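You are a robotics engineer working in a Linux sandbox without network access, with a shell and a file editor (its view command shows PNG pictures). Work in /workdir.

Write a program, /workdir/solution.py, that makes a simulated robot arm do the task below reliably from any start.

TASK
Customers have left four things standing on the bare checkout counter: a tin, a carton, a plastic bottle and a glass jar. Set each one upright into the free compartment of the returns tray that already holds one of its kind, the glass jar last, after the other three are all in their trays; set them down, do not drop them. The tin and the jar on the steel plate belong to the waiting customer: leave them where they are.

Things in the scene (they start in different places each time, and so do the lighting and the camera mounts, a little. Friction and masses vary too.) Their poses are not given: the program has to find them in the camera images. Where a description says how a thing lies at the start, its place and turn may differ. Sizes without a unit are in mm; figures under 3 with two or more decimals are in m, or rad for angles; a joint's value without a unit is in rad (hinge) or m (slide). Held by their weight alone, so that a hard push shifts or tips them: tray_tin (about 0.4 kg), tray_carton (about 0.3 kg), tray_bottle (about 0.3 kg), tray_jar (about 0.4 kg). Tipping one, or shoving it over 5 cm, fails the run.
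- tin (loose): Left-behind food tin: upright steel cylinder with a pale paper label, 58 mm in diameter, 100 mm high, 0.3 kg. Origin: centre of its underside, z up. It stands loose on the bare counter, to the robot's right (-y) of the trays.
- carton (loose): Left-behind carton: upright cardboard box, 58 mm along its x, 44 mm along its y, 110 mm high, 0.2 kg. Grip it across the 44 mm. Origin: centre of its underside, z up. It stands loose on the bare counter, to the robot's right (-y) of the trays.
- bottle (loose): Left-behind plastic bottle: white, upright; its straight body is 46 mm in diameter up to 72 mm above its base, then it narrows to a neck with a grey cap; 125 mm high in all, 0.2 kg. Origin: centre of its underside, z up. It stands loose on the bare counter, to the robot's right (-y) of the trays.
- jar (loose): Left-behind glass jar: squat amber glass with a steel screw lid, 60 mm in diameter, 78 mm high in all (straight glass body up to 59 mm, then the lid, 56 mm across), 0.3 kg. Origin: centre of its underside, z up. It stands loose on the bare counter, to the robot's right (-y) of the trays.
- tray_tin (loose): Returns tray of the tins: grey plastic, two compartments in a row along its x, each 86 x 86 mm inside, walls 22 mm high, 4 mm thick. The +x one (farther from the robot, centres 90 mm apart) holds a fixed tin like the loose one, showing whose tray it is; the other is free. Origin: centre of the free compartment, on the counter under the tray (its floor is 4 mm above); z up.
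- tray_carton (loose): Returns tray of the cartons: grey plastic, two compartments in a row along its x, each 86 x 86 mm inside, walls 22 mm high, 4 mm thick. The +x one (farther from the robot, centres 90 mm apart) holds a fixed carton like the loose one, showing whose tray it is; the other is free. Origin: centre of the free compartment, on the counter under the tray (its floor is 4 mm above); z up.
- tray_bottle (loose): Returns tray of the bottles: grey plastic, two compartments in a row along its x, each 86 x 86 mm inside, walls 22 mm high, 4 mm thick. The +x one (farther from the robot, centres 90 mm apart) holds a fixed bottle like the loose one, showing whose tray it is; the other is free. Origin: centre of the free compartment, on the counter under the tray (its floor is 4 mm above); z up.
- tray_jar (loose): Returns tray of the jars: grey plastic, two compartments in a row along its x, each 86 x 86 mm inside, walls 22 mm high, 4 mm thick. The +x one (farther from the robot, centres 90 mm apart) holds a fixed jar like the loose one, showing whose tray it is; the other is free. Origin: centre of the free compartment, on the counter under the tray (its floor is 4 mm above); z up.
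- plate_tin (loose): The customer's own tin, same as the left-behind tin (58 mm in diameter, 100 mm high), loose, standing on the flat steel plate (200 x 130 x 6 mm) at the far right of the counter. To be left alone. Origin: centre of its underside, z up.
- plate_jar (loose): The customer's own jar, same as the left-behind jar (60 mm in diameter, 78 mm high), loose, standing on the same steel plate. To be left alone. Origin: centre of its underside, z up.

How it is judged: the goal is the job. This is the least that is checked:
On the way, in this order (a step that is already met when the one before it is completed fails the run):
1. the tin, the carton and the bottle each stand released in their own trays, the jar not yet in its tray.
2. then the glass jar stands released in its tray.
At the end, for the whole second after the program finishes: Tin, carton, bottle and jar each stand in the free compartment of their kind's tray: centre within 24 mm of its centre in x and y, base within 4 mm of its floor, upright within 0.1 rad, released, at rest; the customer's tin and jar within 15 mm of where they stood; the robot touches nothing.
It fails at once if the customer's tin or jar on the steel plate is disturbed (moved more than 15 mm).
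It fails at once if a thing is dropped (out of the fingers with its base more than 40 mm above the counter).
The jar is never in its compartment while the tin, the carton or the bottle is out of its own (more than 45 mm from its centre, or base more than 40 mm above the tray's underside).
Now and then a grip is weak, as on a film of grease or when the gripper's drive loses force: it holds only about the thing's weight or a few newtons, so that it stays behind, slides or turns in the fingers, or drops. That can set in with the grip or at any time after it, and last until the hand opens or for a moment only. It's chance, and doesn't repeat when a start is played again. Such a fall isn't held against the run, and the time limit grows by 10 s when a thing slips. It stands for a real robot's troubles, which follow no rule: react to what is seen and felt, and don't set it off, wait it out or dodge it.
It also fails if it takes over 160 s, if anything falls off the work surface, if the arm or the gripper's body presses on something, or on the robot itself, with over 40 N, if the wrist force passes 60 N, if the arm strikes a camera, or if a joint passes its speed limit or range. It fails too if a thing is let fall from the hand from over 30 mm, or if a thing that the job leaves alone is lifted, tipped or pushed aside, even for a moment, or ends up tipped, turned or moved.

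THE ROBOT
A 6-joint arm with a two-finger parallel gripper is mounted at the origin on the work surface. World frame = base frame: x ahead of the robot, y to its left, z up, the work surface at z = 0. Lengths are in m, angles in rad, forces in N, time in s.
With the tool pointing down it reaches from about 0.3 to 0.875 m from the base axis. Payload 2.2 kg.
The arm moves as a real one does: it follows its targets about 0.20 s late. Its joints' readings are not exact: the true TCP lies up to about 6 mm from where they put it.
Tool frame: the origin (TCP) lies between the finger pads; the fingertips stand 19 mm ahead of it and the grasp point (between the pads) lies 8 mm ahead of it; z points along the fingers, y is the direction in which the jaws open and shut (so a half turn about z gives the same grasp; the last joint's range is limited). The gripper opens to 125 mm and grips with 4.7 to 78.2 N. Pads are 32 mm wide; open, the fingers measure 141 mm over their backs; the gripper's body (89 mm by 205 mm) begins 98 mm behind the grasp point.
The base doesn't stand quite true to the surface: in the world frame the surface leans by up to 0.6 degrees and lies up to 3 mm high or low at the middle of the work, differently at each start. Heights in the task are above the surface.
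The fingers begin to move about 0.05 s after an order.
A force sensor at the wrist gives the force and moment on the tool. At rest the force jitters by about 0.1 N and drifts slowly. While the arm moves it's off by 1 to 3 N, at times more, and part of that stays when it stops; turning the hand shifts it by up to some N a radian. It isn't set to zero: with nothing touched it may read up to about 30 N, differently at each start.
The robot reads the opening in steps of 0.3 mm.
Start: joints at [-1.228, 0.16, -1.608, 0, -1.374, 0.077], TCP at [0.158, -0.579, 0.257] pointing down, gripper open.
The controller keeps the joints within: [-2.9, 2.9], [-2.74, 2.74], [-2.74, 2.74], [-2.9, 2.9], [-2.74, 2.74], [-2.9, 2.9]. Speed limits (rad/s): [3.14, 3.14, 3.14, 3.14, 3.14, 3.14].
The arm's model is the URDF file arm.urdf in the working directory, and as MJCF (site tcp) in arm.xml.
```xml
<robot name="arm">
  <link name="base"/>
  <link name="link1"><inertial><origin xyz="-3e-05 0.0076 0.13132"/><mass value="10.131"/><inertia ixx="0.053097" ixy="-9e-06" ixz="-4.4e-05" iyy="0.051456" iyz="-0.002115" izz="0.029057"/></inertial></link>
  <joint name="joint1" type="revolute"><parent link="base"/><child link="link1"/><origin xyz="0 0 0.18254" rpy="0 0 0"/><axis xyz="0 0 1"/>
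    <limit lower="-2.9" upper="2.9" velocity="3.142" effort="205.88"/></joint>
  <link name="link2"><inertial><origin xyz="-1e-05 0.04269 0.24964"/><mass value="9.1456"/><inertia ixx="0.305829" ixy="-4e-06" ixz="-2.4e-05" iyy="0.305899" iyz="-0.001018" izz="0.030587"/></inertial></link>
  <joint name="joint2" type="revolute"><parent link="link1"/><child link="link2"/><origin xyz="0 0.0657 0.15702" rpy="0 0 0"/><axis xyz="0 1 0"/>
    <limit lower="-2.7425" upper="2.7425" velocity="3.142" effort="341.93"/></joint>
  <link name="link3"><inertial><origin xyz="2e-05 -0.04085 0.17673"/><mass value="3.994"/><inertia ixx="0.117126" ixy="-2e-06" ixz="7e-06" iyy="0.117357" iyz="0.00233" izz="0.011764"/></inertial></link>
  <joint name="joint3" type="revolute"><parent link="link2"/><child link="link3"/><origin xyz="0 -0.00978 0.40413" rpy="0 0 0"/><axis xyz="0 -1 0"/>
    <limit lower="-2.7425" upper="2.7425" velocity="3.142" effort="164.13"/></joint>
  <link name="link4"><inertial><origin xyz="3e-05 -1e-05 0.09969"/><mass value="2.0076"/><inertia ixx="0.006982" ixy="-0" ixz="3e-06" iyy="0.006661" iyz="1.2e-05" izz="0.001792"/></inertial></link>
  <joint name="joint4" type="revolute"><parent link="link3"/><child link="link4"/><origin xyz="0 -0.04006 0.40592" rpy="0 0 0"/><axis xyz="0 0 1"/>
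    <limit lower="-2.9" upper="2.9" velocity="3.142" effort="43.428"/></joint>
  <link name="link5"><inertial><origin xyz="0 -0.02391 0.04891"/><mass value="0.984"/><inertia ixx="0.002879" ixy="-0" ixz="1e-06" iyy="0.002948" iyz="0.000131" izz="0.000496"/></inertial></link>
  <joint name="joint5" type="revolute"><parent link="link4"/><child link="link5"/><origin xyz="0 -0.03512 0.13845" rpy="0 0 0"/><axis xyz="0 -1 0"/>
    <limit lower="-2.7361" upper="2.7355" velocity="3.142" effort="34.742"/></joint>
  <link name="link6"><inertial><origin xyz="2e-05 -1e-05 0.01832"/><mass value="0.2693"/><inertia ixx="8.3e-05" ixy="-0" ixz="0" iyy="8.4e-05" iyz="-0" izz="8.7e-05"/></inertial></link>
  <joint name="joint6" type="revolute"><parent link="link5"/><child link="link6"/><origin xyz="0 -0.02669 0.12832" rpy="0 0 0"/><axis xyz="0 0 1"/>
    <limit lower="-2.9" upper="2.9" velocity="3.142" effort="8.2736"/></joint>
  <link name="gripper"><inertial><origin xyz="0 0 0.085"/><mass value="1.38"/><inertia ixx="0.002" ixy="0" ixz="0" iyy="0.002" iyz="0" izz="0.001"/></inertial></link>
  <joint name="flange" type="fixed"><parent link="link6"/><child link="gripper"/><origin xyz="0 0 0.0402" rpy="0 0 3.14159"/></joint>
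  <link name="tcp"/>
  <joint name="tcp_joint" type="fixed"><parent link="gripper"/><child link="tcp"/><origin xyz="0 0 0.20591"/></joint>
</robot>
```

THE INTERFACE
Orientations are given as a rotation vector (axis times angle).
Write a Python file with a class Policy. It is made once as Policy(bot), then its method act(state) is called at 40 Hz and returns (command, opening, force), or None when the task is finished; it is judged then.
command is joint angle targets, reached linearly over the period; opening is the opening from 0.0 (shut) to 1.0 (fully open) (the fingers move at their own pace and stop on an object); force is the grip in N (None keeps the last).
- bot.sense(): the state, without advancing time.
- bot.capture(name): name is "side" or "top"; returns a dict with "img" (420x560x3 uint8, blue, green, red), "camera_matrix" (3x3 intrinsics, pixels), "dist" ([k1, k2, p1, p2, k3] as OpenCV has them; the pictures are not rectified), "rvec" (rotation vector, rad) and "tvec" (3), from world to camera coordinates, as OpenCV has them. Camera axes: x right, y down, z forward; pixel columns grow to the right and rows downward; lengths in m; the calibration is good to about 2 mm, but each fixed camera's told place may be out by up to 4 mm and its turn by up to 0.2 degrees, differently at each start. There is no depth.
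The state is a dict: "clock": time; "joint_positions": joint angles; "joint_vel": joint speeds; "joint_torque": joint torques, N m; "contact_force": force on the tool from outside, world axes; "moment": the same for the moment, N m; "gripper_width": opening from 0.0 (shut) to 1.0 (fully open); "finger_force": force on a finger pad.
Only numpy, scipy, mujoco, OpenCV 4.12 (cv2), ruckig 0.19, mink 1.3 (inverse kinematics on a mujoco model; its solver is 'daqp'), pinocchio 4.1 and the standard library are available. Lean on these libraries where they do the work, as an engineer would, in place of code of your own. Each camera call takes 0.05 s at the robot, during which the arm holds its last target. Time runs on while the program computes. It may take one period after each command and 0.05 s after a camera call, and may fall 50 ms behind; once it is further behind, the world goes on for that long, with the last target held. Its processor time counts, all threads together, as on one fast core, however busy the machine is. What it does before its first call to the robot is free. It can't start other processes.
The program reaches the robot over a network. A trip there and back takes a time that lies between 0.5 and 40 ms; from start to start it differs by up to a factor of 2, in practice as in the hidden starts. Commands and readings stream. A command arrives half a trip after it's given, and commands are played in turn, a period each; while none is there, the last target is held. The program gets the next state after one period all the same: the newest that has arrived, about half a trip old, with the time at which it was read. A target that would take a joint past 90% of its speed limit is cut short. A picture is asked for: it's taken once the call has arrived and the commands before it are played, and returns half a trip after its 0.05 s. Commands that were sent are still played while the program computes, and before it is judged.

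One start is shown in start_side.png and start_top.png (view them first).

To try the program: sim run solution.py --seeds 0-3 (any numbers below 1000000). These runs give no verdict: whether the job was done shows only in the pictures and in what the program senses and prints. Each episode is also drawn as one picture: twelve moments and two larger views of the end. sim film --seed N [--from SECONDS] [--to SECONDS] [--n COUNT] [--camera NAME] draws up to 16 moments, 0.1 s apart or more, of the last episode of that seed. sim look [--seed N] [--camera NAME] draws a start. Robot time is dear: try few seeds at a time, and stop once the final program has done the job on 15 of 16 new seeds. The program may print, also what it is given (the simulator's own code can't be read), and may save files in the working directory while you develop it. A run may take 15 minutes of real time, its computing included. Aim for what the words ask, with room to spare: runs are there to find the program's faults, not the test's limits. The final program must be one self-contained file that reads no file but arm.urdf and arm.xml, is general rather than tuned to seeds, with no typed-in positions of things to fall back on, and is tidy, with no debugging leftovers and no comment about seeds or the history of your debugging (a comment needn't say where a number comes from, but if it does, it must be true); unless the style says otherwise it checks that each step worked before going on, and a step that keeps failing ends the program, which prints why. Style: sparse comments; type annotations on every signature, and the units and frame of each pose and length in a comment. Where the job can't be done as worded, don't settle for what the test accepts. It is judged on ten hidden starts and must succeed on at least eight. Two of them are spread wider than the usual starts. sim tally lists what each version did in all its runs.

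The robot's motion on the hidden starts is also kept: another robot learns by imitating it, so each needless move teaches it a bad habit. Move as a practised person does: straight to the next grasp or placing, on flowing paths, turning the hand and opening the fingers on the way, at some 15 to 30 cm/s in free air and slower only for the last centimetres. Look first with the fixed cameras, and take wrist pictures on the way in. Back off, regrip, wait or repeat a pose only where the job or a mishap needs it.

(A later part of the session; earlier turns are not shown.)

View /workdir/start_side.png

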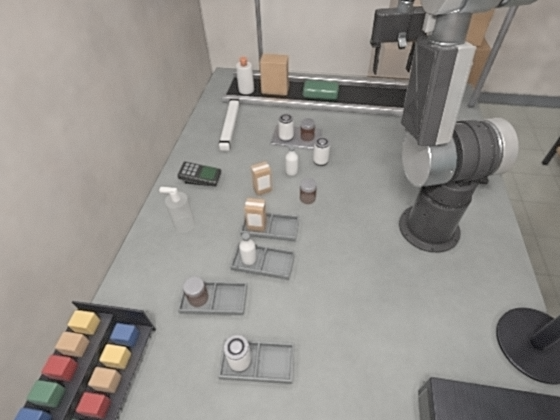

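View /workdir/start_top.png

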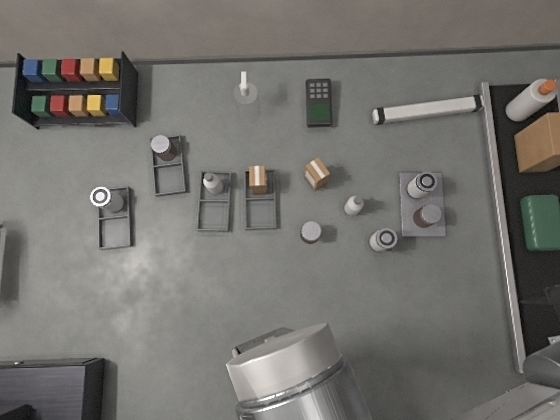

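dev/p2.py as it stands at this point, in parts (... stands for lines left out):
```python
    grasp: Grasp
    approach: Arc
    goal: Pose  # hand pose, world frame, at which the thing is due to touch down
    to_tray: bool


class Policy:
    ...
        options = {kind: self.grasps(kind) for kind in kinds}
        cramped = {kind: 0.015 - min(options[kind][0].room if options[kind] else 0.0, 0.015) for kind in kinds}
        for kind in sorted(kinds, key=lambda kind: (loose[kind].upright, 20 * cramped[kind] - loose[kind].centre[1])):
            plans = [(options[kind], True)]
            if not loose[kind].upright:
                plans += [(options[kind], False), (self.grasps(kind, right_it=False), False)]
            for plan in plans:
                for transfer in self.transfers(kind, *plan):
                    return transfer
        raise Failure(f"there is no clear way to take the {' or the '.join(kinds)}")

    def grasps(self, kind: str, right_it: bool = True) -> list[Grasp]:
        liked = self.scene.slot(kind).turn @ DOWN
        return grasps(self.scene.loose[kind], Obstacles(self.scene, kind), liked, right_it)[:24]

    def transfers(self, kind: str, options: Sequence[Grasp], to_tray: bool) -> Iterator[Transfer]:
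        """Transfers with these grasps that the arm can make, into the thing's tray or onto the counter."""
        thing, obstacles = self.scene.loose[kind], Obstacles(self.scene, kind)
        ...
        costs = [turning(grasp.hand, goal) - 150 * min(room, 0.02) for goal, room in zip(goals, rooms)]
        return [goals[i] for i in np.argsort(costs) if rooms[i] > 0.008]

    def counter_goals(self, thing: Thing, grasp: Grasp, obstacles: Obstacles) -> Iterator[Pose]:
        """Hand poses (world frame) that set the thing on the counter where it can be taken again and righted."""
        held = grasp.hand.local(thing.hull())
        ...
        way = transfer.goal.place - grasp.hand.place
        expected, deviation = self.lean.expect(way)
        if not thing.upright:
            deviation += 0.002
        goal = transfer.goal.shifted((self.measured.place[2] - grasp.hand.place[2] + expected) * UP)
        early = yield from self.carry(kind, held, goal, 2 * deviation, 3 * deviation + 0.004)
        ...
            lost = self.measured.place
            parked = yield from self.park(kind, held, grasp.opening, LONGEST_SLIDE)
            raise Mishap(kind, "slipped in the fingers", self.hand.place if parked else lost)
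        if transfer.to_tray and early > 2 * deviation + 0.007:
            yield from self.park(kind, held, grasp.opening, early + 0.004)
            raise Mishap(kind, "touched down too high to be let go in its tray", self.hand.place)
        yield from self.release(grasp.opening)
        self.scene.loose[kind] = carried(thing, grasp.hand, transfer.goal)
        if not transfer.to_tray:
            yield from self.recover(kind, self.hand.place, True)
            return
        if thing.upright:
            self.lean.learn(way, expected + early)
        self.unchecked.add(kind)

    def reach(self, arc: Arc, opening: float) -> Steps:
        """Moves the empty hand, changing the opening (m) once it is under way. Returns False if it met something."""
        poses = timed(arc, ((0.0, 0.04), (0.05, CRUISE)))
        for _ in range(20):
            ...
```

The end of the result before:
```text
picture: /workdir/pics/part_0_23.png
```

View /workdir/pics/part_0_23.png

View /workdir/pics/plot.png

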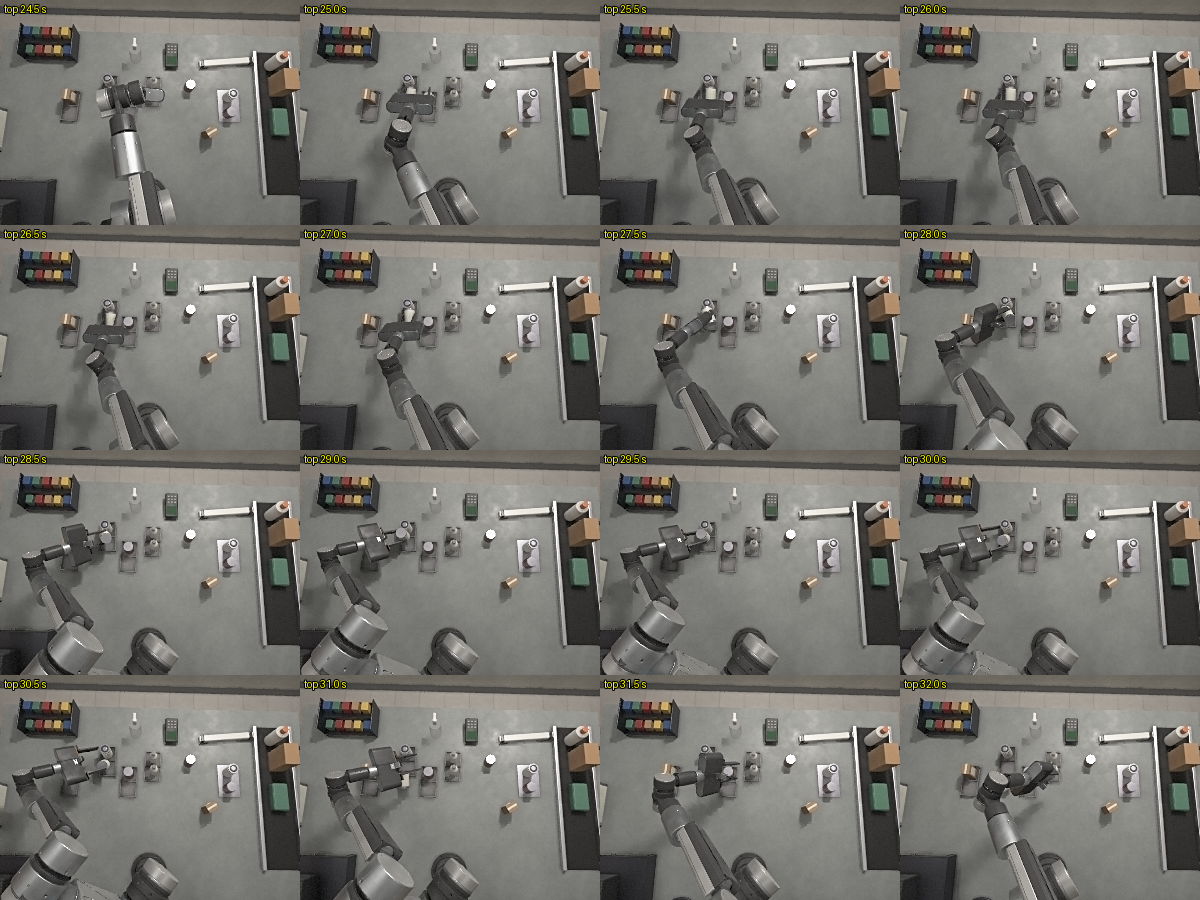

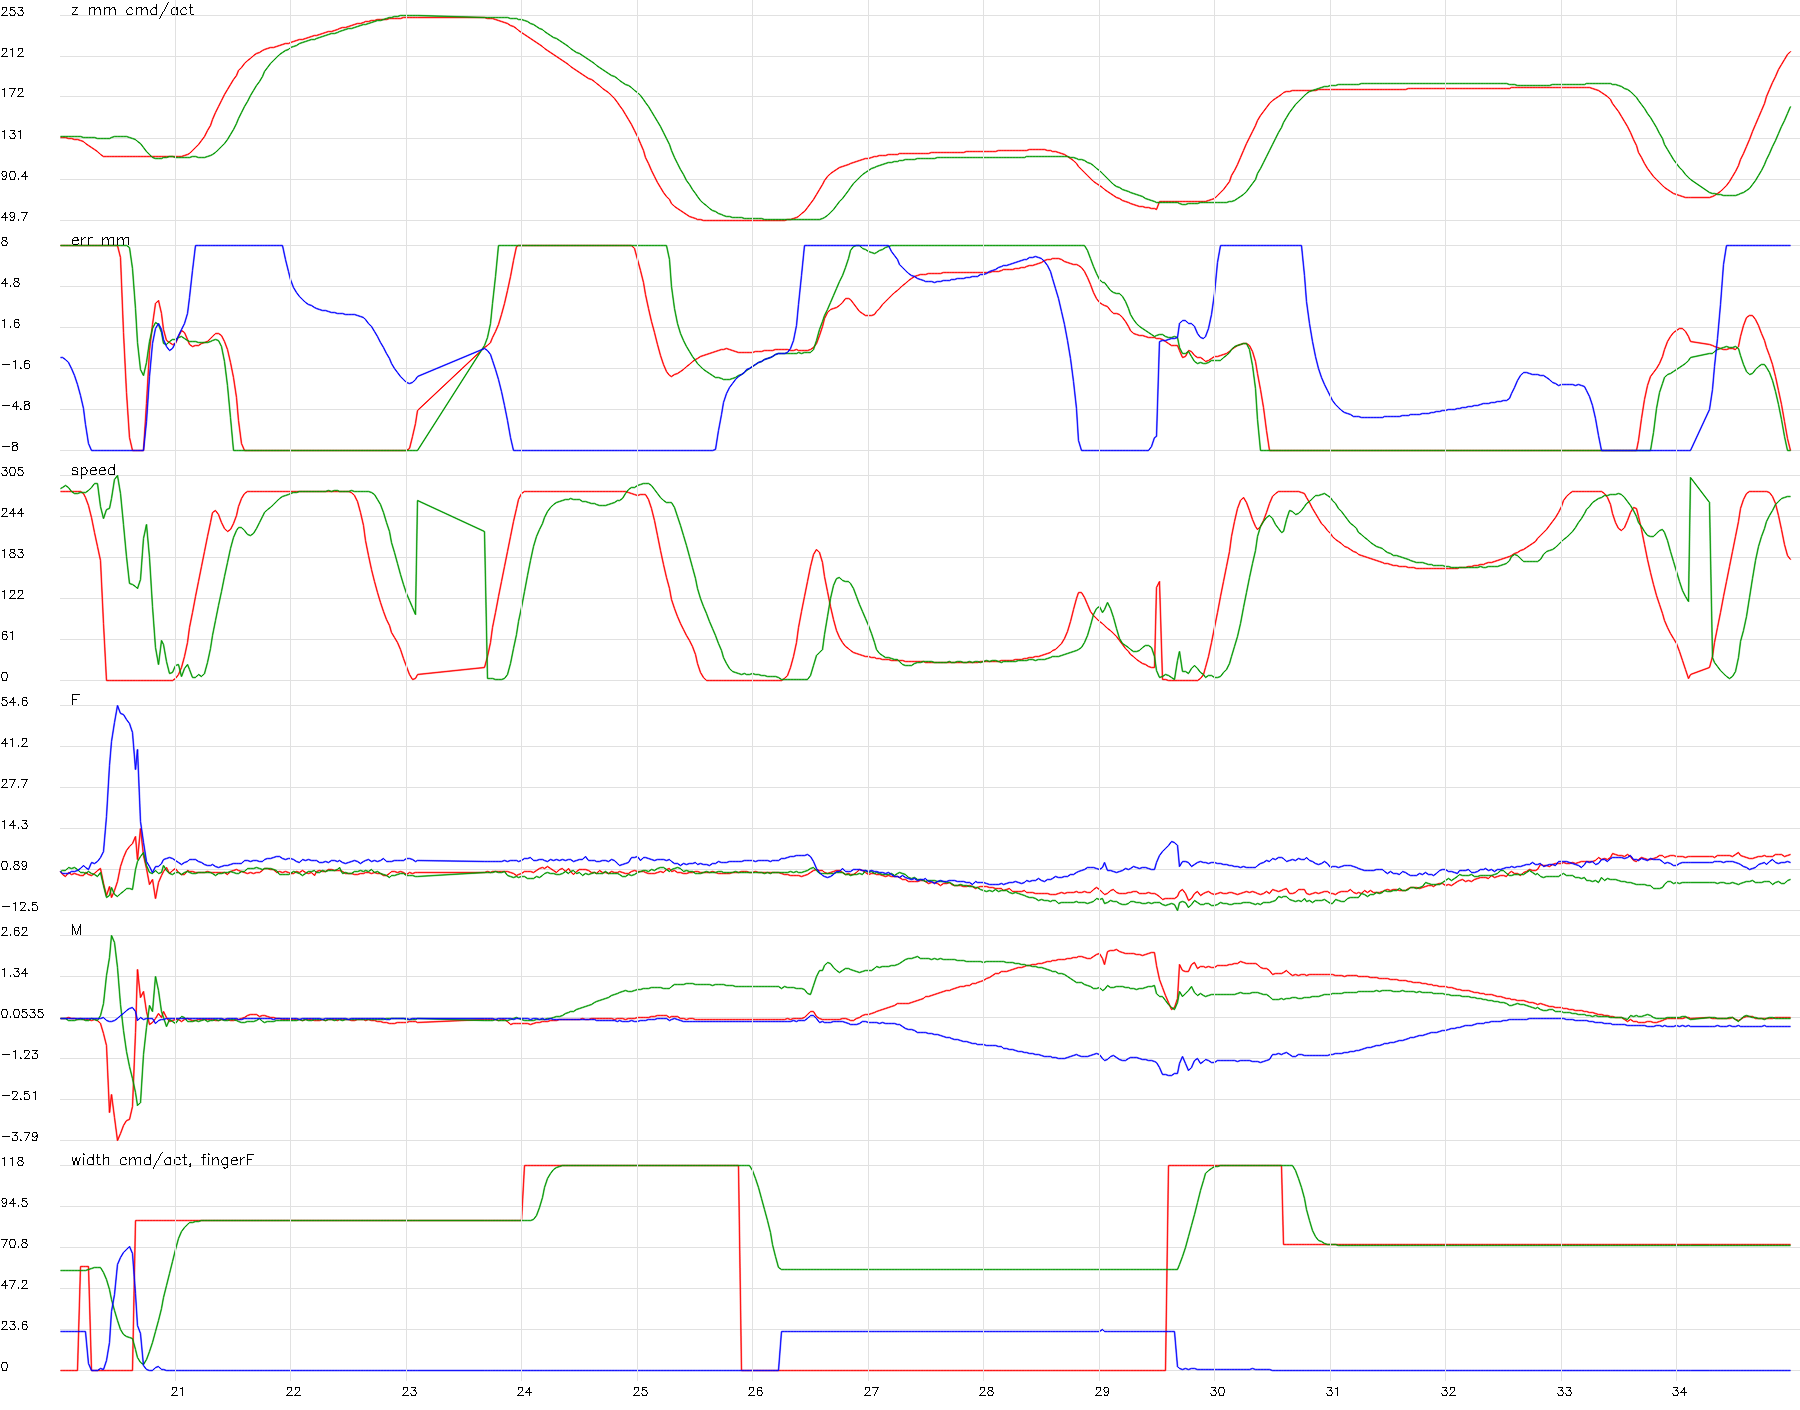

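```bash
cd /workdir; python - <<'E'
s=open('dev/p2.py').read()
def rep(a,b):
    global s
    assert a in s,a
    s=s.replace(a,b)
x=s.index("            plans = [(options[kind], True)]"); y=s.index("        raise Failure(f\"there is no clear way")
s=s[:x]+'''            if not loose[kind].upright:
                options[kind] += self.grasps(kind, right_it=False)
            for transfer in self.transfers(kind, options[kind]):
                return transfer
'''+s[y:]
x=s.index("    def transfers("); y=s.index("    def counter_goals(")
s=s[:x]+'''    def transfers(self, kind: str, options: Sequence[Grasp]) -> Iterator[Transfer]:
        """Transfers that the arm can make: of a standing thing into its tray, of a fallen one onto the counter."""
        thing, obstacles = self.scene.loose[kind], Obstacles(self.scene, kind)
        rise = 0.05 if self.hand.place[2] < 0.17 else 0.0  # m
        for grasp in options:
            joints = self.arm.follow(Arc(self.hand, grasp.hand, rise, 0.1, 0.0), self.target)
            if joints is None:
                continue
            for goal in (self.tray_goals if thing.upright else self.counter_goals)(thing, grasp, obstacles):
                if self.arm.follow(Arc(grasp.hand, goal, 0.1, 0.1, 0.0), joints) is not None:
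                    points = hand_points(grasp.opening)
                    approach = plan_arc(self.hand, grasp.hand, Obstacles(self.scene), points, rise, 0.05)
                    if approach is not None:
                        yield Transfer(kind, grasp, approach, goal)
                    break

    def tray_goals(self, thing: Thing, grasp: Grasp, obstacles: Obstacles) -> list[Pose]:
        """Hand poses (world frame) that stand the thing in its tray, a carton square; the least turned first."""
        held, slot = grasp.hand.local(thing.hull()), self.scene.slot(thing.kind)
        count = 24 if thing.shape.is_round else 2
        turns = spin(UP, np.arange(count) * 2 * np.pi / count) @ slot.turn @ DOWN
        goals = [resting(held, turn, slot.place - self.drift) for turn in turns]
        rooms = [obstacles.room(hand_points(grasp.opening), goal) for goal in goals]
        costs = [turning(grasp.hand, goal) - 150 * min(room, 0.02) for goal, room in zip(goals, rooms)]
        return [goals[i] for i in np.argsort(costs) if rooms[i] > 0.008]

'''+s[y:]
rep("    to_tray: bool\n","")
rep("if transfer.to_tray and early","if thing.upright and early")
rep('''        if not transfer.to_tray:
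            yield from self.recover(kind, self.hand.place, True)
            return
        if thing.upright:
            self.lean.learn(way, expected + early)
        self.unchecked.add(kind)
''','''        if thing.upright:
            self.lean.learn(way, expected + early)
            self.unchecked.add(kind)
        else:
            yield from self.recover(kind, self.hand.place, True)
''')
rep("deviation += 0.002","deviation += 0.004")
open('dev/p2.py','w').write(s)
E
cat dev/p1.py dev/p2.py > solution.py; awk 'length>120{print FILENAME": "FNR": "length}' solution.py; sed -n '150,$p' solution.py | head -330
```

```bash
cd /workdir; sed -n '/^# ---.* the job/,$p' solution.py
```

```text
solution.py: 477: 121
solution.py: 494: 125
solution.py: 1185: 123
class Shape:
    """Lengths in m, in the shape's frame: origin at the centre of the underside, z up."""
    edges: Array
    size: tuple[float, float, float]  # along x, y (the gripped width) and z
    is_round: bool = False
    grip_height: float = 0.0


SHAPES = {
    "carton": Shape(carton_edges(), (0.058, 0.044, 0.110), False, 0.070),
    "jar": Shape(jar_edges(), (0.060, 0.060, 0.078), True, 0.045),
    "tin": Shape(tin_edges(), (0.058, 0.058, 0.100), True, 0.064),
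    "bottle": Shape(bottle_edges(), (0.046, 0.046, 0.125), True, 0.056),
}
TRAY = Shape(tray_edges(), (0.184, 0.094, 0.022))
PLATE = Shape(polygon(rectangle(0, 0.100, 0.065, 0.0), 12, ANY, UP), (0.200, 0.130, 0.006))
TRAY_FLOOR = 0.004  # m above the counter
TRAY_PITCH = 0.090  # m from the free compartment to the filled one, along the tray's x


@dataclass(eq=False)
class Thing:
    kind: str
    pose: Pose  # world frame
    score: float = 0.0  # how well its edges matched the pictures

    @property
    def shape(self) -> Shape:
        return SHAPES[self.kind]

    @property
    def centre(self) -> Array:
        """m, world frame."""
        return self.pose.place + self.pose.turn[:, 2] * self.shape.size[2] / 2

    @property
    def upright(self) -> bool:
        return bool(self.pose.turn[2, 2] > 0.99)

    def flipped(self) -> Thing:
        """The same, end for end."""
        return Thing(self.kind, Pose(2 * self.centre - self.pose.place, self.pose.turn @ DOWN))

    def hull(self) -> Array:
        """Points round its two ends, m, world frame."""
        x, y, z = self.shape.size
        ends = [circle(x / 2, h, 12, ANY, "s")[:, :3] if self.shape.is_round else rectangle(0, x / 2, y / 2, h)
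                for h in (0.0, z)]
        return self.pose.place + np.vstack(ends) @ self.pose.turn.T


# ---------------------------------------------------------------- finding them in the pictures

FAINT = 0.17  # a match below this score counts as nothing


class View:
    """One rectified picture, as gradient maps of brightness and redness, with its camera."""

    def __init__(self, shot: Shot, offset: Array) -> None:
        """offset corrects the camera's told place: m, world frame."""
        intrinsics, turn = shot["camera_matrix"], cv2.Rodrigues(shot["rvec"])[0]
        self.centre = offset - turn.T @ shot["tvec"]  # m, world frame
        self.matrix = intrinsics @ turn
        self.focal = intrinsics[0, 0]
        self.picture = cv2.undistort(shot["img"], intrinsics, shot["dist"])
        blue, green, red = cv2.split(cv2.log(self.picture.astype(np.float32) + 12.0))
        self.maps = cv2.merge(self.gradient((blue + green + red) / 3, 0.6, 0.028)
                              + self.gradient(red - (blue + green) / 2, 0.9, 0.025))

    @staticmethod
    def gradient(plane: Array, blur: float, knee: float) -> list[Array]:
        """Its length saturates above knee (per pixel), so that faint edges count too."""
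        plane = cv2.GaussianBlur(plane, (0, 0), blur)
        gx, gy = (cv2.Scharr(plane, -1, dx, 1 - dx, scale=1 / 32) for dx in (1, 0))
        size = cv2.magnitude(gx, gy) + knee
        return [gx / size, gy / size]

    def pixels(self, points: Array) -> Array:
        """points in m, world frame."""
        rays = (points - self.centre) @ self.matrix.T
        return (rays[:, :2] / rays[:, 2:]).astype(np.float32)

    def blank(self, points: Array, border: int) -> None:
        """Removes the edges within the outline of points (m, world frame), drawn border pixels thick."""
        outline = cv2.convexHull(np.round(self.pixels(points)).astype(np.int32))
        cv2.fillConvexPoly(self.maps, outline, (0, 0, 0, 0))
        cv2.polylines(self.maps, [outline], True, (0, 0, 0, 0), border)

    def read(self, plane: Array, points: Array) -> Array:
        """Values of a picture-sized plane at points (m, world frame)."""
        u, v = np.clip(self.pixels(points), 0, np.array(plane.shape[::-1]) - 1).astype(int).T
        return plane[v, u]

    def shadow(self, balls: Array) -> Array:
        """Mask of the pixels behind balls: rows of centre (world frame) and radius, m."""
        mask = np.zeros(self.maps.shape[:2], np.uint8)
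        depths = (balls[:, :3] - self.centre) @ self.matrix[2]
        for pixel, radius, depth in zip(self.pixels(balls[:, :3]), balls[:, 3], depths):
            if depth > 0.1:
                cv2.circle(mask, (int(pixel[0]), int(pixel[1])), int(self.focal * radius / depth), 1, -1)
        return mask

    def sees(self, points: Array, balls: Array) -> bool:
        """Whether the balls leave most of the points (m, world frame) in sight."""
        return bool(self.read(self.shadow(balls), points).mean() < 0.2)

    def match(self, shape: Shape, places: Array, turns: Array) -> Array:
        """Score of each pose (m and rotation matrices, world frame): about 0 for nothing, 0.5 for a good match."""
        rows = shape.edges.T.astype(np.float32)
        sight = self.centre - places
        if shape.is_round:
            axis = turns[:, :, 2]
            across = np.cross(axis, sight)
            across /= np.linalg.norm(across, axis=1, keepdims=True) + 1e-9
            turns = np.stack([np.cross(across, axis), across, axis], axis=2)
        eye = np.einsum("ni,nij->nj", sight, turns).astype(np.float32)
        shown = np.clip(8.0 * np.maximum(eye @ rows[6:9], eye @ rows[9:12]), 0.0, 1.0)
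        mapping = (self.matrix @ turns).astype(np.float32).transpose(1, 0, 2)
        point = mapping @ rows[:3] - (self.matrix @ sight.T).astype(np.float32)[:, :, None]
        tangent = mapping @ rows[3:6]
        u, v = point[0] / point[2], point[1] / point[2]
        du, dv = tangent[0] - u * tangent[2], tangent[1] - v * tangent[2]
        lx, ly, rx, ry = cv2.split(cv2.remap(self.maps, u, v, cv2.INTER_LINEAR))
        light, red = lx * dv - ly * du, rx * dv - ry * du
        fit = rows[12] * light + rows[13] * red + rows[14] * (np.abs(light) - np.abs(lx * du + ly * dv))
        return (fit * shown / (np.sqrt(du * du + dv * dv) + 1e-9)).sum(axis=1) / shown.sum(axis=1)


def match(views: Sequence[View], shape: Shape, places: Array, turns: Array) -> Array:
    """Mean score over the views, of which the first counts most; places in m, world frame."""
    return np.concatenate([np.average([view.match(shape, places[i:i + 600], turns[i:i + 600]) for view in views],
                                      axis=0, weights=(0.6, 0.4)[:len(views)]) for i in range(0, len(places), 600)])


def energy(maps: Array, window: int) -> Array:
    """Mean square of gradient maps over a window (pixels)."""
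    return cv2.blur(cv2.transform(maps ** 2, np.ones((1, 4))), (window, window))


def blank(views: Sequence[View], things: Sequence[Thing], border: int = 2) -> None:
    for view, thing in itertools.product(views, things):
        view.blank(thing.hull(), border)


def refine(views: Sequence[View], shapes: Sequence[Shape], pose: Pose, free: bool = False) -> tuple[Pose, float]:
    """Best pose (world frame) of joined shapes near the given one; unless free it keeps its height and lean."""
    shape, score = shapes[0], 0.0
    turnable = not (shape.is_round and abs(pose.turn[2, 2]) > 0.999)
    moves = grid(*[(0, -1, 1) if on else (0,) for on in (True, True, free, free, free, free or turnable)])
    half = shape.size[2] / 2
    for step in (0.004,) * (4 if free else 0) + (0.003, 0.003, 0.0015, 0.0008):
        turns = Rotation.from_rotvec(moves[:, 3:] * step * 2 / max(shape.size)).as_matrix() @ pose.turn
        places = pose.place + moves[:, :3] * step + half * (pose.turn[:, 2] - turns[:, :, 2])
        scores = sum(match(views, part, places, turns) for part in shapes)
        best = int(scores.argmax())
        pose, score = Pose(places[best], turns[best]), float(scores[best])
    return pose, score


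def search(views: Sequence[View], kind: str, spots: Array, turns: Array, count: int = 1) -> list[Thing]:
    """The best separate matches, best first, of a thing resting on each spot (m, world frame) with each turn."""
    shape = SHAPES[kind]
    lifts = np.abs(turns[:, 2]) @ shape.size / 2  # m from the spot up to the thing's centre
    places = (spots[:, None] + lifts[:, None] * UP - turns[:, :, 2] * shape.size[2] / 2).reshape(-1, 3)
    spots, turns = np.repeat(spots, len(turns), axis=0), np.tile(turns, (len(spots), 1, 1))
    scores = match(views, shape, places, turns)
    found = []
    for _ in range(count):
        best = int(scores.argmax())
        found.append(Thing(kind, *refine(views, [shape], Pose(places[best], turns[best]))))
        scores[np.linalg.norm(spots - spots[best], axis=1) < 0.04] = -1.0
    return sorted(found, key=lambda thing: -thing.score)


def standing_turns(kind: str) -> Array:
    return spin(UP, np.zeros(1) if SHAPES[kind].is_round else np.arange(6) * np.pi / 6)


def lying_turns(kind: str) -> Array:
    sides = [(1, 0, 0)] if SHAPES[kind].is_round else [(1, 0, 0), (0, 1, 0)]
    return np.concatenate([spin(UP, np.arange(24) * np.pi / 12) @ spin(side, np.pi / 2) for side in sides])


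def around(place: Array, reach: float) -> Array:
    """Spots within reach (m) of a place (m, world frame), in x and y."""
    steps = np.arange(-reach, reach + 1e-6, 0.004)
    return place + grid(steps, steps, (0.0,))


def apart(spots: Array, things: Sequence[Thing], gap: float) -> Array:
    """The spots (m, world frame) farther than gap (m, over the counter) from every thing."""
    for thing in things:
        spots = spots[np.linalg.norm((spots - thing.centre)[:, :2], axis=1) > gap]
    return spots


def fit_tray(views: Sequence[View], thing: Thing) -> tuple[Pose, float]:
    """The best tray round a thing, as the pose (world frame) of its filled compartment, and its score."""
    turns = spin(UP, np.linspace(-0.8, 0.8, 41))
    place = np.append(thing.pose.place[:2], TRAY_FLOOR)
    scores = match(views, TRAY, np.tile(place, (len(turns), 1)), turns)
    pose, score = refine(views, [TRAY, thing.shape], Pose(place, turns[scores.argmax()]))
    return pose, (score + float(match(views, TRAY, pose.place[None], pose.turn[None])[0])) / 3


def fit_plate(views: Sequence[View], tin: Thing, jar: Thing) -> tuple[Pose, float]:
    """The best plate under a tin and a jar, as the pose (world frame) of its top's centre, and its score."""
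    middle, row = (tin.pose.place + jar.pose.place) / 2, tin.pose.place - jar.pose.place
    moves = grid(*[np.arange(-3, 4) * 0.005] * 2, (0,), np.arange(-6, 7) * 0.07)
    places = np.append(middle[:2], PLATE.size[2]) + moves[:, :3]
    turns = spin(UP, np.arctan2(row[1], row[0]) + moves[:, 3])
    best = match(views, PLATE, places, turns).argmax()
    return refine(views, [PLATE], Pose(places[best], turns[best]))


class Scene:
    """Where everything on the counter is. shots are pictures from the top and the side camera."""

    def __init__(self, shots: Sequence[Shot]) -> None:
        self.first_shots = shots
        self.offsets = np.zeros((2, 3))  # m, world frame: corrections of the cameras' told places
        spots = grid(np.arange(0.10, 0.86, 0.005), np.arange(-0.62, 0.75, 0.005), (TRAY_FLOOR / 2,))
        reach = np.linalg.norm(spots, axis=1)
        self.spots = spots[(reach > 0.26) & (reach < 0.95)]  # m, world frame: where a thing may be
        found = self.candidates(shots)
        views = self.views(shots)

        self.samples: dict[str, Thing] = {}  # the fixed thing in each tray, in the tray's turn
        for kind, things in found.items():
            fits = [fit_tray(views, thing) for thing in things]
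            best = int(np.argmax([score for _, score in fits]))
            if fits[best][1] < FAINT:
                raise Failure(f"no tray with a {kind} in it is to be seen")
            self.samples[kind] = Thing(kind, fits[best][0], things.pop(best).score)

        pairs = [(tin, jar) for tin in found["tin"] for jar in found["jar"]
                 if np.linalg.norm(tin.pose.place - jar.pose.place) < PLATE.size[0] - tin.shape.size[0] / 2]
        if not pairs:
            raise Failure("the customer's tin and jar are not to be seen together")
        # The plate is at the far right: of two pairs that fit a plate alike, the one farther right is on it.
        self.customers = max(pairs, key=lambda pair: fit_plate(views, *pair)[1] - sum(t.centre[1] for t in pair))
        self.plate = fit_plate(views, *self.customers)[0]  # world frame

        trays_begin = min(self.slot(kind).place[1] for kind in found)  # m, world y
        self.loose: dict[str, Thing] = {}
        for kind, things in found.items():
            left = [thing for thing in things if thing not in self.customers and thing.centre[1] < trays_begin]
            if not left or left[0].score < FAINT:
                raise Failure(f"no loose {kind} is to be seen")
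            self.loose[kind] = left[0]
        self.first_sight = dict(self.loose)
        self.fallen: set[str] = set()  # kinds that may since have been stood on their heads

    def views(self, shots: Sequence[Shot]) -> list[View]:
        return [View(shot, offset) for shot, offset in zip(shots, self.offsets)]

    def candidates(self, shots: Sequence[Shot]) -> dict[str, list[Thing]]:
        """Standing things of each kind, best first. The plainest are found first and blanked out."""
        views = self.views(shots)
        busy = views[0].read(energy(views[0].maps, 21), self.spots + 0.05 * UP)
        spots = self.spots[busy > np.quantile(busy, 0.6)]
        found: dict[str, list[Thing]] = {}
        for kind, count in (("carton", 2), ("jar", 3), ("tin", 3)):
            found[kind] = search(views, kind, spots, standing_turns(kind), count + 2)[:count]
            spots = apart(spots, found[kind], 0.045)
            blank(views, found[kind])
        known = [thing for things in found.values() for thing in things]
        self.align(self.views(shots), known)
        views = self.views(shots)
        for thing in known:
            thing.pose, thing.score = refine(views, [thing.shape], thing.pose)
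        blank(views, known)
        found["bottle"] = search(views, "bottle", spots, standing_turns("bottle"), 10)
        return found

    def align(self, views: Sequence[View], things: Sequence[Thing]) -> None:
        """Shifts the cameras until they agree; along y, where the side one looks aslant, it gives way more."""
        top, side = ([refine([view], [thing.shape], thing.pose)[0].place for thing in things] for view in views)
        gap = np.median(np.subtract(side, top), axis=0)  # m, world frame
        share = np.array([0.5, 0.25, 0.0])
        self.offsets = np.array([share * gap, (share - 1.0) * gap])

    def slot(self, kind: str) -> Pose:
        """Centre of the free compartment's floor, world frame."""
        filled = self.samples[kind].pose
        return filled.shifted(-TRAY_PITCH * filled.turn[:, 0])

    def others(self, kind: str | None) -> list[Thing]:
        """All things but the loose one of a kind."""
        return [*self.samples.values(), *self.customers, *(t for t in self.loose.values() if t.kind != kind)]

    def is_home(self, kind: str) -> bool:
        thing = self.loose[kind]
        return thing.upright and bool(np.all(np.abs(self.slot(kind).local(thing.pose.place)) < (0.022, 0.022, 0.01)))

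    def confirm(self, kind: str, views: Sequence[View], arm: Array, share: float) -> bool | None:
        """Whether a thing is where it is thought to be, matching at least share as well as at first sight.

        Its pose is corrected if so. None if the arm (balls, m, world frame) hides too much of it.
        """
        thing = self.loose[kind]
        views = [view for view in views if view.sees(thing.hull(), arm)]
        doubtful = kind in self.fallen and abs(thing.pose.turn[2, 2]) > 0.9
        if len(views) < (2 if doubtful else 1):
            return None
        fits = []
        for guess in [thing, thing.flipped()] if doubtful else [thing]:
            places = around(guess.pose.place, 0.012)
            scores = match(views, thing.shape, places, np.tile(guess.pose.turn, (len(places), 1, 1)))
            fits.append(refine(views, [thing.shape], Pose(places[scores.argmax()], guess.pose.turn)))
        pose, score = max(fits, key=lambda fit: fit[1])
        if score < max(share * self.first_sight[kind].score, FAINT):
            return False
        self.loose[kind] = Thing(kind, pose, score)
        return True

    def follow_trays(self, views: Sequence[View], arm: Array) -> None:
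        """Finds the trays anew that the arm (balls, m, world frame) leaves in sight."""
        for kind, sample in self.samples.items():
            if all(view.sees(sample.hull() - TRAY_PITCH / 2 * sample.pose.turn[:, 0], arm) for view in views):
                near = search(views, kind, around(sample.pose.place, 0.036), standing_turns(kind))[0]
                pose, score = fit_tray(views, near)
                if score > 1.5 * FAINT:
                    sample.pose = pose

    def find(self, kind: str, shots: Sequence[Shot], arm: Array) -> bool:
        """Looks for a lost thing, any way up, among the edges that are new and not the arm's (balls, m, world frame)."""
        views, before = self.views(shots), self.views(self.first_shots)
        blank(before, list(self.first_sight.values()))
```

```text
# ---------------------------------------------------------------- the job

Command = tuple[Array, float, float]
Steps = Generator[Command, None, Any]

GRIP, HARD_GRIP = 18.0, 60.0  # N ordered: as a rule, and while the pads show too little of it
TOUCH, BUMP = 3.2, 9.0  # N of rise in the upward force: a thing touching down, the empty hand meeting something
CARRY_HEIGHT = 0.060  # m: a thing that has slid down in the fingers still clears the trays' walls
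LONGEST_SLIDE = 0.055  # m that a thing can slide down and still be held
EMPTY = 0.012  # m between the pads: less than any part of any thing
TIME_TO_REACH = 2.5  # s from a look to the grasp, roughly
TRIES = 4  # for each thing
MOST_TRANSFERS = 16


class Mishap(Exception):
    """A step went wrong, and a thing is now somewhere near a place (m, world frame)."""

    def __init__(self, kind: str, what: str, place: Array) -> None:
        super().__init__(f"the {kind} {what}")
        self.kind, self.place = kind, place


class Lean:
    """The counter's slope in the world frame, learnt from where things touch down."""

    NOISE = 0.002  # m, of one touch

    def __init__(self) -> None:
        self.slope, self.spread = np.zeros(2), np.eye(2) * 0.005 ** 2

    def expect(self, way: Array) -> tuple[float, float]:
        """The counter's rise along a way, and its standard deviation (m, world frame)."""
        return float(self.slope @ way[:2]), float(np.sqrt(way[:2] @ self.spread @ way[:2] + self.NOISE ** 2))

    def learn(self, way: Array, rise: float) -> None:
        """way and the rise felt along it in m, world frame."""
        expected, deviation = self.expect(way)
        gain = self.spread @ way[:2] / deviation ** 2
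        self.slope = self.slope + gain * (rise - expected)
        self.spread = self.spread - np.outer(gain, way[:2] @ self.spread)


@dataclass(frozen=True)
class Transfer:
    kind: str
    grasp: Grasp
    approach: Arc
    goal: Pose  # hand pose, world frame, at which the thing is due to touch down


class Policy:
    def __init__(self, bot: Any) -> None:
        self.bot = bot
        self.arm = Arm()
        self.state: dict[str, Any] = {}
        self.opening, self.force = FULL_OPENING, GRIP  # m, N: as ordered
        self.drift = np.zeros(3)  # m, world frame: how far from its aim a thing is seen to land
        self.lifts: deque[float] = deque(maxlen=12)  # N: the latest upward forces on the tool
        self.lean = Lean()
        self.unchecked: set[str] = set()  # set down in their trays, but not yet seen there
        self.steps = self.job()

    def act(self, state: dict[str, Any]) -> Command | None:
        self.state = state
        self.lifts.append(state["contact_force"][2])
        try:
            return next(self.steps, None)
        except Failure as failure:
            print(f"Stopped: {failure}.")
            return None

    def job(self) -> Steps:
        self.target = self.state["joint_positions"].copy()  # rad, as ordered
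        self.hand = self.arm.hand(self.target)  # world frame, as ordered
        self.scene = Scene(self.shots())
        mishaps = dict.fromkeys(SHAPES, 0)
        for _ in range(MOST_TRANSFERS):
            left = [kind for kind in SHAPES if not self.scene.is_home(kind)]
            try:
                if not left:
                    yield from self.finish()
                    print("Done: all four things stand in their trays.")
                    return
                yield from self.move(self.choose([kind for kind in left if kind != "jar"] or left))
            except Mishap as mishap:
                print(f"{self.state['clock']:.1f} s: {mishap}.")
                mishaps[mishap.kind] += 1
                if mishaps[mishap.kind] >= TRIES:
                    raise Failure(f"{mishap}, and {TRIES} tries with it have failed") from None
                yield from self.recover(mishap.kind, mishap.place, self.scene.loose[mishap.kind].upright)
        raise Failure(f"{MOST_TRANSFERS} transfers have not got the job done")

    # -- sensing and ordering

    @property
    def width(self) -> float:
        """m between the pads."""
        return self.state["gripper_width"] * FULL_OPENING

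    @property
    def push(self) -> float:
        """N by which the upward force on the tool has just risen."""
        return float(self.lifts[-1] - np.median(self.lifts))

    @property
    def measured(self) -> Pose:
        """The hand pose by the joints' readings, world frame."""
        return self.arm.hand(self.state["joint_positions"])

    @property
    def balls(self) -> Array:
        return self.arm.balls(self.state["joint_positions"])

    def shots(self) -> list[Shot]:
        return [self.bot.capture("top"), self.bot.capture("side")]

    def order(self, hand: Pose | None = None) -> Command:
        """The command for a hand pose (world frame), or for holding the last."""
        if hand is not None:
            self.hand, self.target = hand, self.arm.joints(hand, self.target)
        return self.target, self.opening / FULL_OPENING, self.force

    def settle(self, within: float) -> Steps:
        """Waits until the lagging arm is within that distance (m) of its target."""
        for _ in range(30):
            yield self.order()
            if np.linalg.norm(self.measured.place - self.hand.place) < within:
                return

    # -- planning

    def choose(self, kinds: Sequence[str]) -> Transfer:
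        """The next transfer: a fallen thing first, else the one nearest the trays that leaves the fingers room."""
        loose = self.scene.loose
        options = {kind: self.grasps(kind) for kind in kinds}
        cramped = {kind: 0.015 - min(options[kind][0].room if options[kind] else 0.0, 0.015) for kind in kinds}
        for kind in sorted(kinds, key=lambda kind: (loose[kind].upright, 20 * cramped[kind] - loose[kind].centre[1])):
            if not loose[kind].upright:
                options[kind] += self.grasps(kind, right_it=False)
            for transfer in self.transfers(kind, options[kind]):
                return transfer
        raise Failure(f"there is no clear way to take the {' or the '.join(kinds)}")

    def grasps(self, kind: str, right_it: bool = True) -> list[Grasp]:
        liked = self.scene.slot(kind).turn @ DOWN
        return grasps(self.scene.loose[kind], Obstacles(self.scene, kind), liked, right_it)[:24]

    def transfers(self, kind: str, options: Sequence[Grasp]) -> Iterator[Transfer]:
        """Transfers that the arm can make: of a standing thing into its tray, of a fallen one onto the counter."""
        thing, obstacles = self.scene.loose[kind], Obstacles(self.scene, kind)
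        rise = 0.05 if self.hand.place[2] < 0.17 else 0.0  # m
        for grasp in options:
            joints = self.arm.follow(Arc(self.hand, grasp.hand, rise, 0.1, 0.0), self.target)
            if joints is None:
                continue
            for goal in (self.tray_goals if thing.upright else self.counter_goals)(thing, grasp, obstacles):
                if self.arm.follow(Arc(grasp.hand, goal, 0.1, 0.1, 0.0), joints) is not None:
                    points = hand_points(grasp.opening)
                    approach = plan_arc(self.hand, grasp.hand, Obstacles(self.scene), points, rise, 0.05)
                    if approach is not None:
                        yield Transfer(kind, grasp, approach, goal)
                    break

    def tray_goals(self, thing: Thing, grasp: Grasp, obstacles: Obstacles) -> list[Pose]:
        """Hand poses (world frame) that stand the thing in its tray, a carton square; the least turned first."""
        held, slot = grasp.hand.local(thing.hull()), self.scene.slot(thing.kind)
        count = 24 if thing.shape.is_round else 2
        turns = spin(UP, np.arange(count) * 2 * np.pi / count) @ slot.turn @ DOWN
        goals = [resting(held, turn, slot.place - self.drift) for turn in turns]
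        rooms = [obstacles.room(hand_points(grasp.opening), goal) for goal in goals]
        costs = [turning(grasp.hand, goal) - 150 * min(room, 0.02) for goal, room in zip(goals, rooms)]
        return [goals[i] for i in np.argsort(costs) if rooms[i] > 0.008]

    def counter_goals(self, thing: Thing, grasp: Grasp, obstacles: Obstacles) -> Iterator[Pose]:
        """Hand poses (world frame) that set the thing on the counter where it can be taken again and righted."""
        held = grasp.hand.local(thing.hull())
        turns = spin(UP, np.array([0, 1, -1, 2, -2, 3, -3, 4]) * np.pi / 4) @ grasp.righting @ grasp.hand.turn
        for spot, turn in itertools.product(apart(free_spots(obstacles, thing.centre), [thing], 0.06)[:36:3], turns):
            goal = resting(held, turn, spot)
            rested = carried(thing, grasp.hand, goal)
            points_outward = rested.pose.turn[:2, 2] @ spot[:2] > -0.1
            if points_outward and obstacles.room(hand_points(grasp.opening), goal) > 0.015:
                if any(again.room > 0.02 for again in grasps(rested, obstacles, goal.turn)):
                    yield goal

    # -- moving

    def move(self, transfer: Transfer) -> Steps:
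        kind, grasp = transfer.kind, transfer.grasp
        thing = self.scene.loose[kind]
        if not (yield from self.reach(transfer.approach, grasp.opening)):
            raise Mishap(kind, "could not be reached: the hand met something", self.hand.place)
        self.check_trays(strict=kind == "jar")
        yield from self.grip(kind, grasp)

        held = grasp.hand.local(thing.hull())
        way = transfer.goal.place - grasp.hand.place
        expected, deviation = self.lean.expect(way)
        if not thing.upright:
            deviation += 0.004
        goal = transfer.goal.shifted((self.measured.place[2] - grasp.hand.place[2] + expected) * UP)
        early = yield from self.carry(kind, held, goal, 2 * deviation, 3 * deviation + 0.004)
        if early is None:
            lost = self.measured.place
            parked = yield from self.park(kind, held, grasp.opening, LONGEST_SLIDE)
            raise Mishap(kind, "slipped in the fingers", self.hand.place if parked else lost)
        if thing.upright and early > 2 * deviation + 0.007:
            yield from self.park(kind, held, grasp.opening, early + 0.004)
            raise Mishap(kind, "touched down too high to be let go in its tray", self.hand.place)
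        yield from self.release(grasp.opening)
        self.scene.loose[kind] = carried(thing, grasp.hand, transfer.goal)
        if thing.upright:
            self.lean.learn(way, expected + early)
            self.unchecked.add(kind)
        else:
            yield from self.recover(kind, self.hand.place, True)

    def reach(self, arc: Arc, opening: float) -> Steps:
        """Moves the empty hand, changing the opening (m) once it is under way. Returns False if it met something."""
        poses = timed(arc, ((0.0, 0.04), (0.05, CRUISE)))
        for _ in range(20):
            if self.width > self.opening - 0.012:
                break
            yield self.order()
        else:
            raise Failure("the fingers do not open")
        for count, pose in enumerate(poses):
            if np.linalg.norm((pose.place - arc.start.place)[:2]) > 0.05 or count > len(poses) / 2:
                self.opening = opening
            yield self.order(pose)
            if count > len(poses) / 2 and self.push > BUMP:
                yield self.order(self.measured.shifted(0.01 * UP))
                return False
        return True

    def grip(self, kind: str, grasp: Grasp) -> Steps:
        """Closes on the thing, and once more if the grip comes out weak."""
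        yield from self.settle(0.003)
        for _ in range(2):
            self.opening, self.force = 0.0, GRIP
            widths = []
            for _ in range(40):
                yield self.order()
                widths.append(self.width)
                stopped = len(widths) > 3 and widths[-3] - widths[-1] < 0.0004
                if stopped and (self.state["finger_force"] > 0.7 * GRIP or len(widths) > 16):
                    break
            fits = abs(self.width - grasp.width) < 0.005
            if fits and self.state["finger_force"] > 0.5 * GRIP:
                return
            yield from self.release(grasp.opening)
            for _ in range(10):
                yield self.order()
            if not fits:
                break
        raise Mishap(kind, "could not be gripped firmly", self.hand.place)

    def carry(self, kind: str, held: Array, goal: Pose, above: float, below: float) -> Steps:
        """Carries the held points (m, hand frame) to a goal, feeling for contact from above to below it (m).

        Returns how far above the goal (m) the thing came to rest, or None if it shifted between the pads.
        """
        width = self.width
        base = (held @ self.hand.turn[2]).min() + self.hand.place[2]  # m above the counter
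        arc = plan_arc(self.hand, goal.shifted(-below * UP), Obstacles(self.scene, kind),
                       np.vstack([hand_points(width), held, held - above * self.hand.turn[2]]),
                       max(CARRY_HEIGHT + above - base, 0.02), CARRY_HEIGHT + above + below, climb_cost=1.5)
        if arc is None:
            raise Failure(f"there is no clear path for the {kind}")
        slow = above + below
        poses = timed(arc, ((0.0, CREEP), (slow, CREEP), (slow + 0.012, 0.075), (slow + 0.045, 0.085),
                            (slow + 0.08, CRUISE)))
        summit = np.argmax([pose.place[2] for pose in poses])
        for count, pose in enumerate(poses + poses[-1:] * 8):
            yield self.order(pose)
            if self.state["finger_force"] < 0.5 * GRIP:
                self.force = HARD_GRIP
            elif self.state["finger_force"] > 1.3 * GRIP:
                self.force = GRIP
            if abs(self.width - width) > 0.003:
                self.force = GRIP
                yield self.order(pose.shifted(max(self.measured.place[2] + 0.005 - pose.place[2], 0.0) * UP))
                return None
            off = self.measured.place - goal.place
            if count > summit and np.hypot(*off[:2]) < 0.02:
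                # The reading is rougher while the arm is still slowing down.
                if self.push > TOUCH + 50 * max(off[2] - above - 0.005, 0.0):
                    break
        early = self.measured.place[2] - goal.place[2]
        for _ in range(3):
            yield self.order(goal.shifted((early + 0.0005) * UP))
        return early

    def release(self, opening: float) -> Steps:
        """opening in m."""
        self.opening, self.force = opening, GRIP
        yield self.order()

    def park(self, kind: str, held: Array, opening: float, slide: float) -> Steps:
        """Sets down on bare counter whatever of the held points (m, hand frame) is left, and opens (m).

        It may have slid down by as much as slide (m). Returns whether there was anything.
        """
        for _ in range(3):
            for _ in range(10):
                if self.width > EMPTY:
                    yield self.order()
            if self.width <= EMPTY:
                break
            spots = free_spots(Obstacles(self.scene, kind), self.hand.place)
            if not len(spots):
                raise Failure(f"there is no room to set the {kind} down")
            goal = resting(held, self.hand.turn, spots[0])
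            if (yield from self.carry(kind, held, goal, slide, 0.012)) is not None:
                break
            slide = LONGEST_SLIDE
        else:
            raise Failure(f"the {kind} keeps shifting in the fingers")
        parked = self.width > EMPTY
        yield from self.release(opening)
        return parked

    # -- checking and recovering

    def check_trays(self, strict: bool) -> None:
        """Checks in fresh pictures what was set down since the last; if strict, nothing may stay unseen."""
        if not self.unchecked:
            return
        views, balls = self.scene.views(self.shots()), self.balls
        for kind in sorted(self.unchecked):
            seen = self.scene.confirm(kind, views, balls, 0.5)
            if seen is None and not strict:
                continue
            self.unchecked.remove(kind)
            if not (seen and self.scene.is_home(kind)):
                raise Mishap(kind, "is not seen standing in its tray", self.scene.slot(kind).place)
            if kind not in self.scene.fallen:
                miss = self.scene.loose[kind].pose.place - self.scene.slot(kind).place
                self.drift += 0.5 * np.clip(miss, -0.008, 0.008) * (1, 1, 0)

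    def finish(self) -> Steps:
        """Lifts the hand clear, out of the side camera's way, and checks the last thing."""
        if self.unchecked:
            goal = Pose(np.append(self.hand.place[:2] - (0.0, 0.10), 0.21), self.hand.turn)
            yield from self.withdraw(goal)
            self.check_trays(strict=True)

    def withdraw(self, goal: Pose) -> Steps:
        """Moves the empty hand up above all things and on to a pose (world frame)."""
        rise = max(0.21 - self.hand.place[2], 0.0)
        yield from self.reach(Arc(self.hand, goal, rise, 0.0, 0.0), self.opening)
        yield from self.settle(0.015)

    def recover(self, kind: str, near: Array, maybe_in_place: bool) -> Steps:
        """Stands aside and finds a thing again near a place (m, world frame), and whatever it may have knocked."""
        scene = self.scene
        views = scene.views(scene.first_shots)
        area = around(np.append(near[:2], 0.05), 0.09)
        for everywhere in (False, True):
            yield from self.withdraw(self.lookout(views, None if everywhere else area))
            shots, balls = self.shots(), self.balls
            views = scene.views(shots)
            scene.follow_trays(views, balls)
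            knocked = [other for other, thing in scene.loose.items()
                       if other != kind and np.linalg.norm((thing.centre - near)[:2]) < 0.2
                       and all(view.sees(thing.hull(), balls) for view in views)
                       and not scene.confirm(other, views, balls, 0.5)]
            missing = [] if maybe_in_place and scene.confirm(kind, views, balls, 0.6) else [kind]
            lost = [other for other in missing + knocked if not scene.find(other, shots, balls)]
            if not lost:
                self.unchecked = {other for other in self.unchecked if other != kind and scene.is_home(other)}
                yield from self.watch(kind)
                return
        raise Failure(f"the {lost[0]} is nowhere to be seen within reach")

    def watch(self, kind: str) -> Steps:
        """Follows a round thing that lies on its side until it rolls slowly enough to be taken."""
        for _ in range(12):
            before = self.scene.loose[kind]
            if not before.shape.is_round or abs(before.pose.turn[2, 2]) > 0.2:
                return
            since = self.state["clock"]
            for _ in range(12):
                yield self.order()
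            shots, balls = self.shots(), self.balls
            if not (self.scene.confirm(kind, self.scene.views(shots), balls, 0.55) or self.scene.find(kind, shots, balls)):
                raise Failure(f"the {kind} has rolled away")
            thing = self.scene.loose[kind]
            velocity = (thing.centre - before.centre) * (1, 1, 0) / (self.state["clock"] - since)  # m/s
            if np.linalg.norm(velocity) < 0.025:
                if np.linalg.norm(velocity) > 0.004:
                    thing.pose = thing.pose.shifted(velocity * TIME_TO_REACH)
                return
        raise Failure(f"the {kind} keeps rolling")

    def lookout(self, views: Sequence[View], area: Array | None) -> Pose:
        """The nearest raised hand pose (world frame), to the right, that leaves an area (m, world frame) in sight.

        Without an area, the farthest, which leaves the whole counter in sight.
        """
        bearing = np.arctan2(self.hand.place[1], self.hand.place[0])  # rad
        joints = self.target
        turn = pointing_down(self.hand.turn[:, 1])
        for angle in np.append(np.arange(bearing - 0.15, -1.3, -0.1), -1.3):
            pose = Pose(np.array([0.5 * np.cos(angle), 0.5 * np.sin(angle), 0.25]), turn)
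            joints = self.arm.joints(pose, joints, 6)
            balls = self.arm.balls(joints)
            if area is not None and not any(view.read(view.shadow(balls), area).mean() > 0.05 for view in views):
                break
        return pose
```

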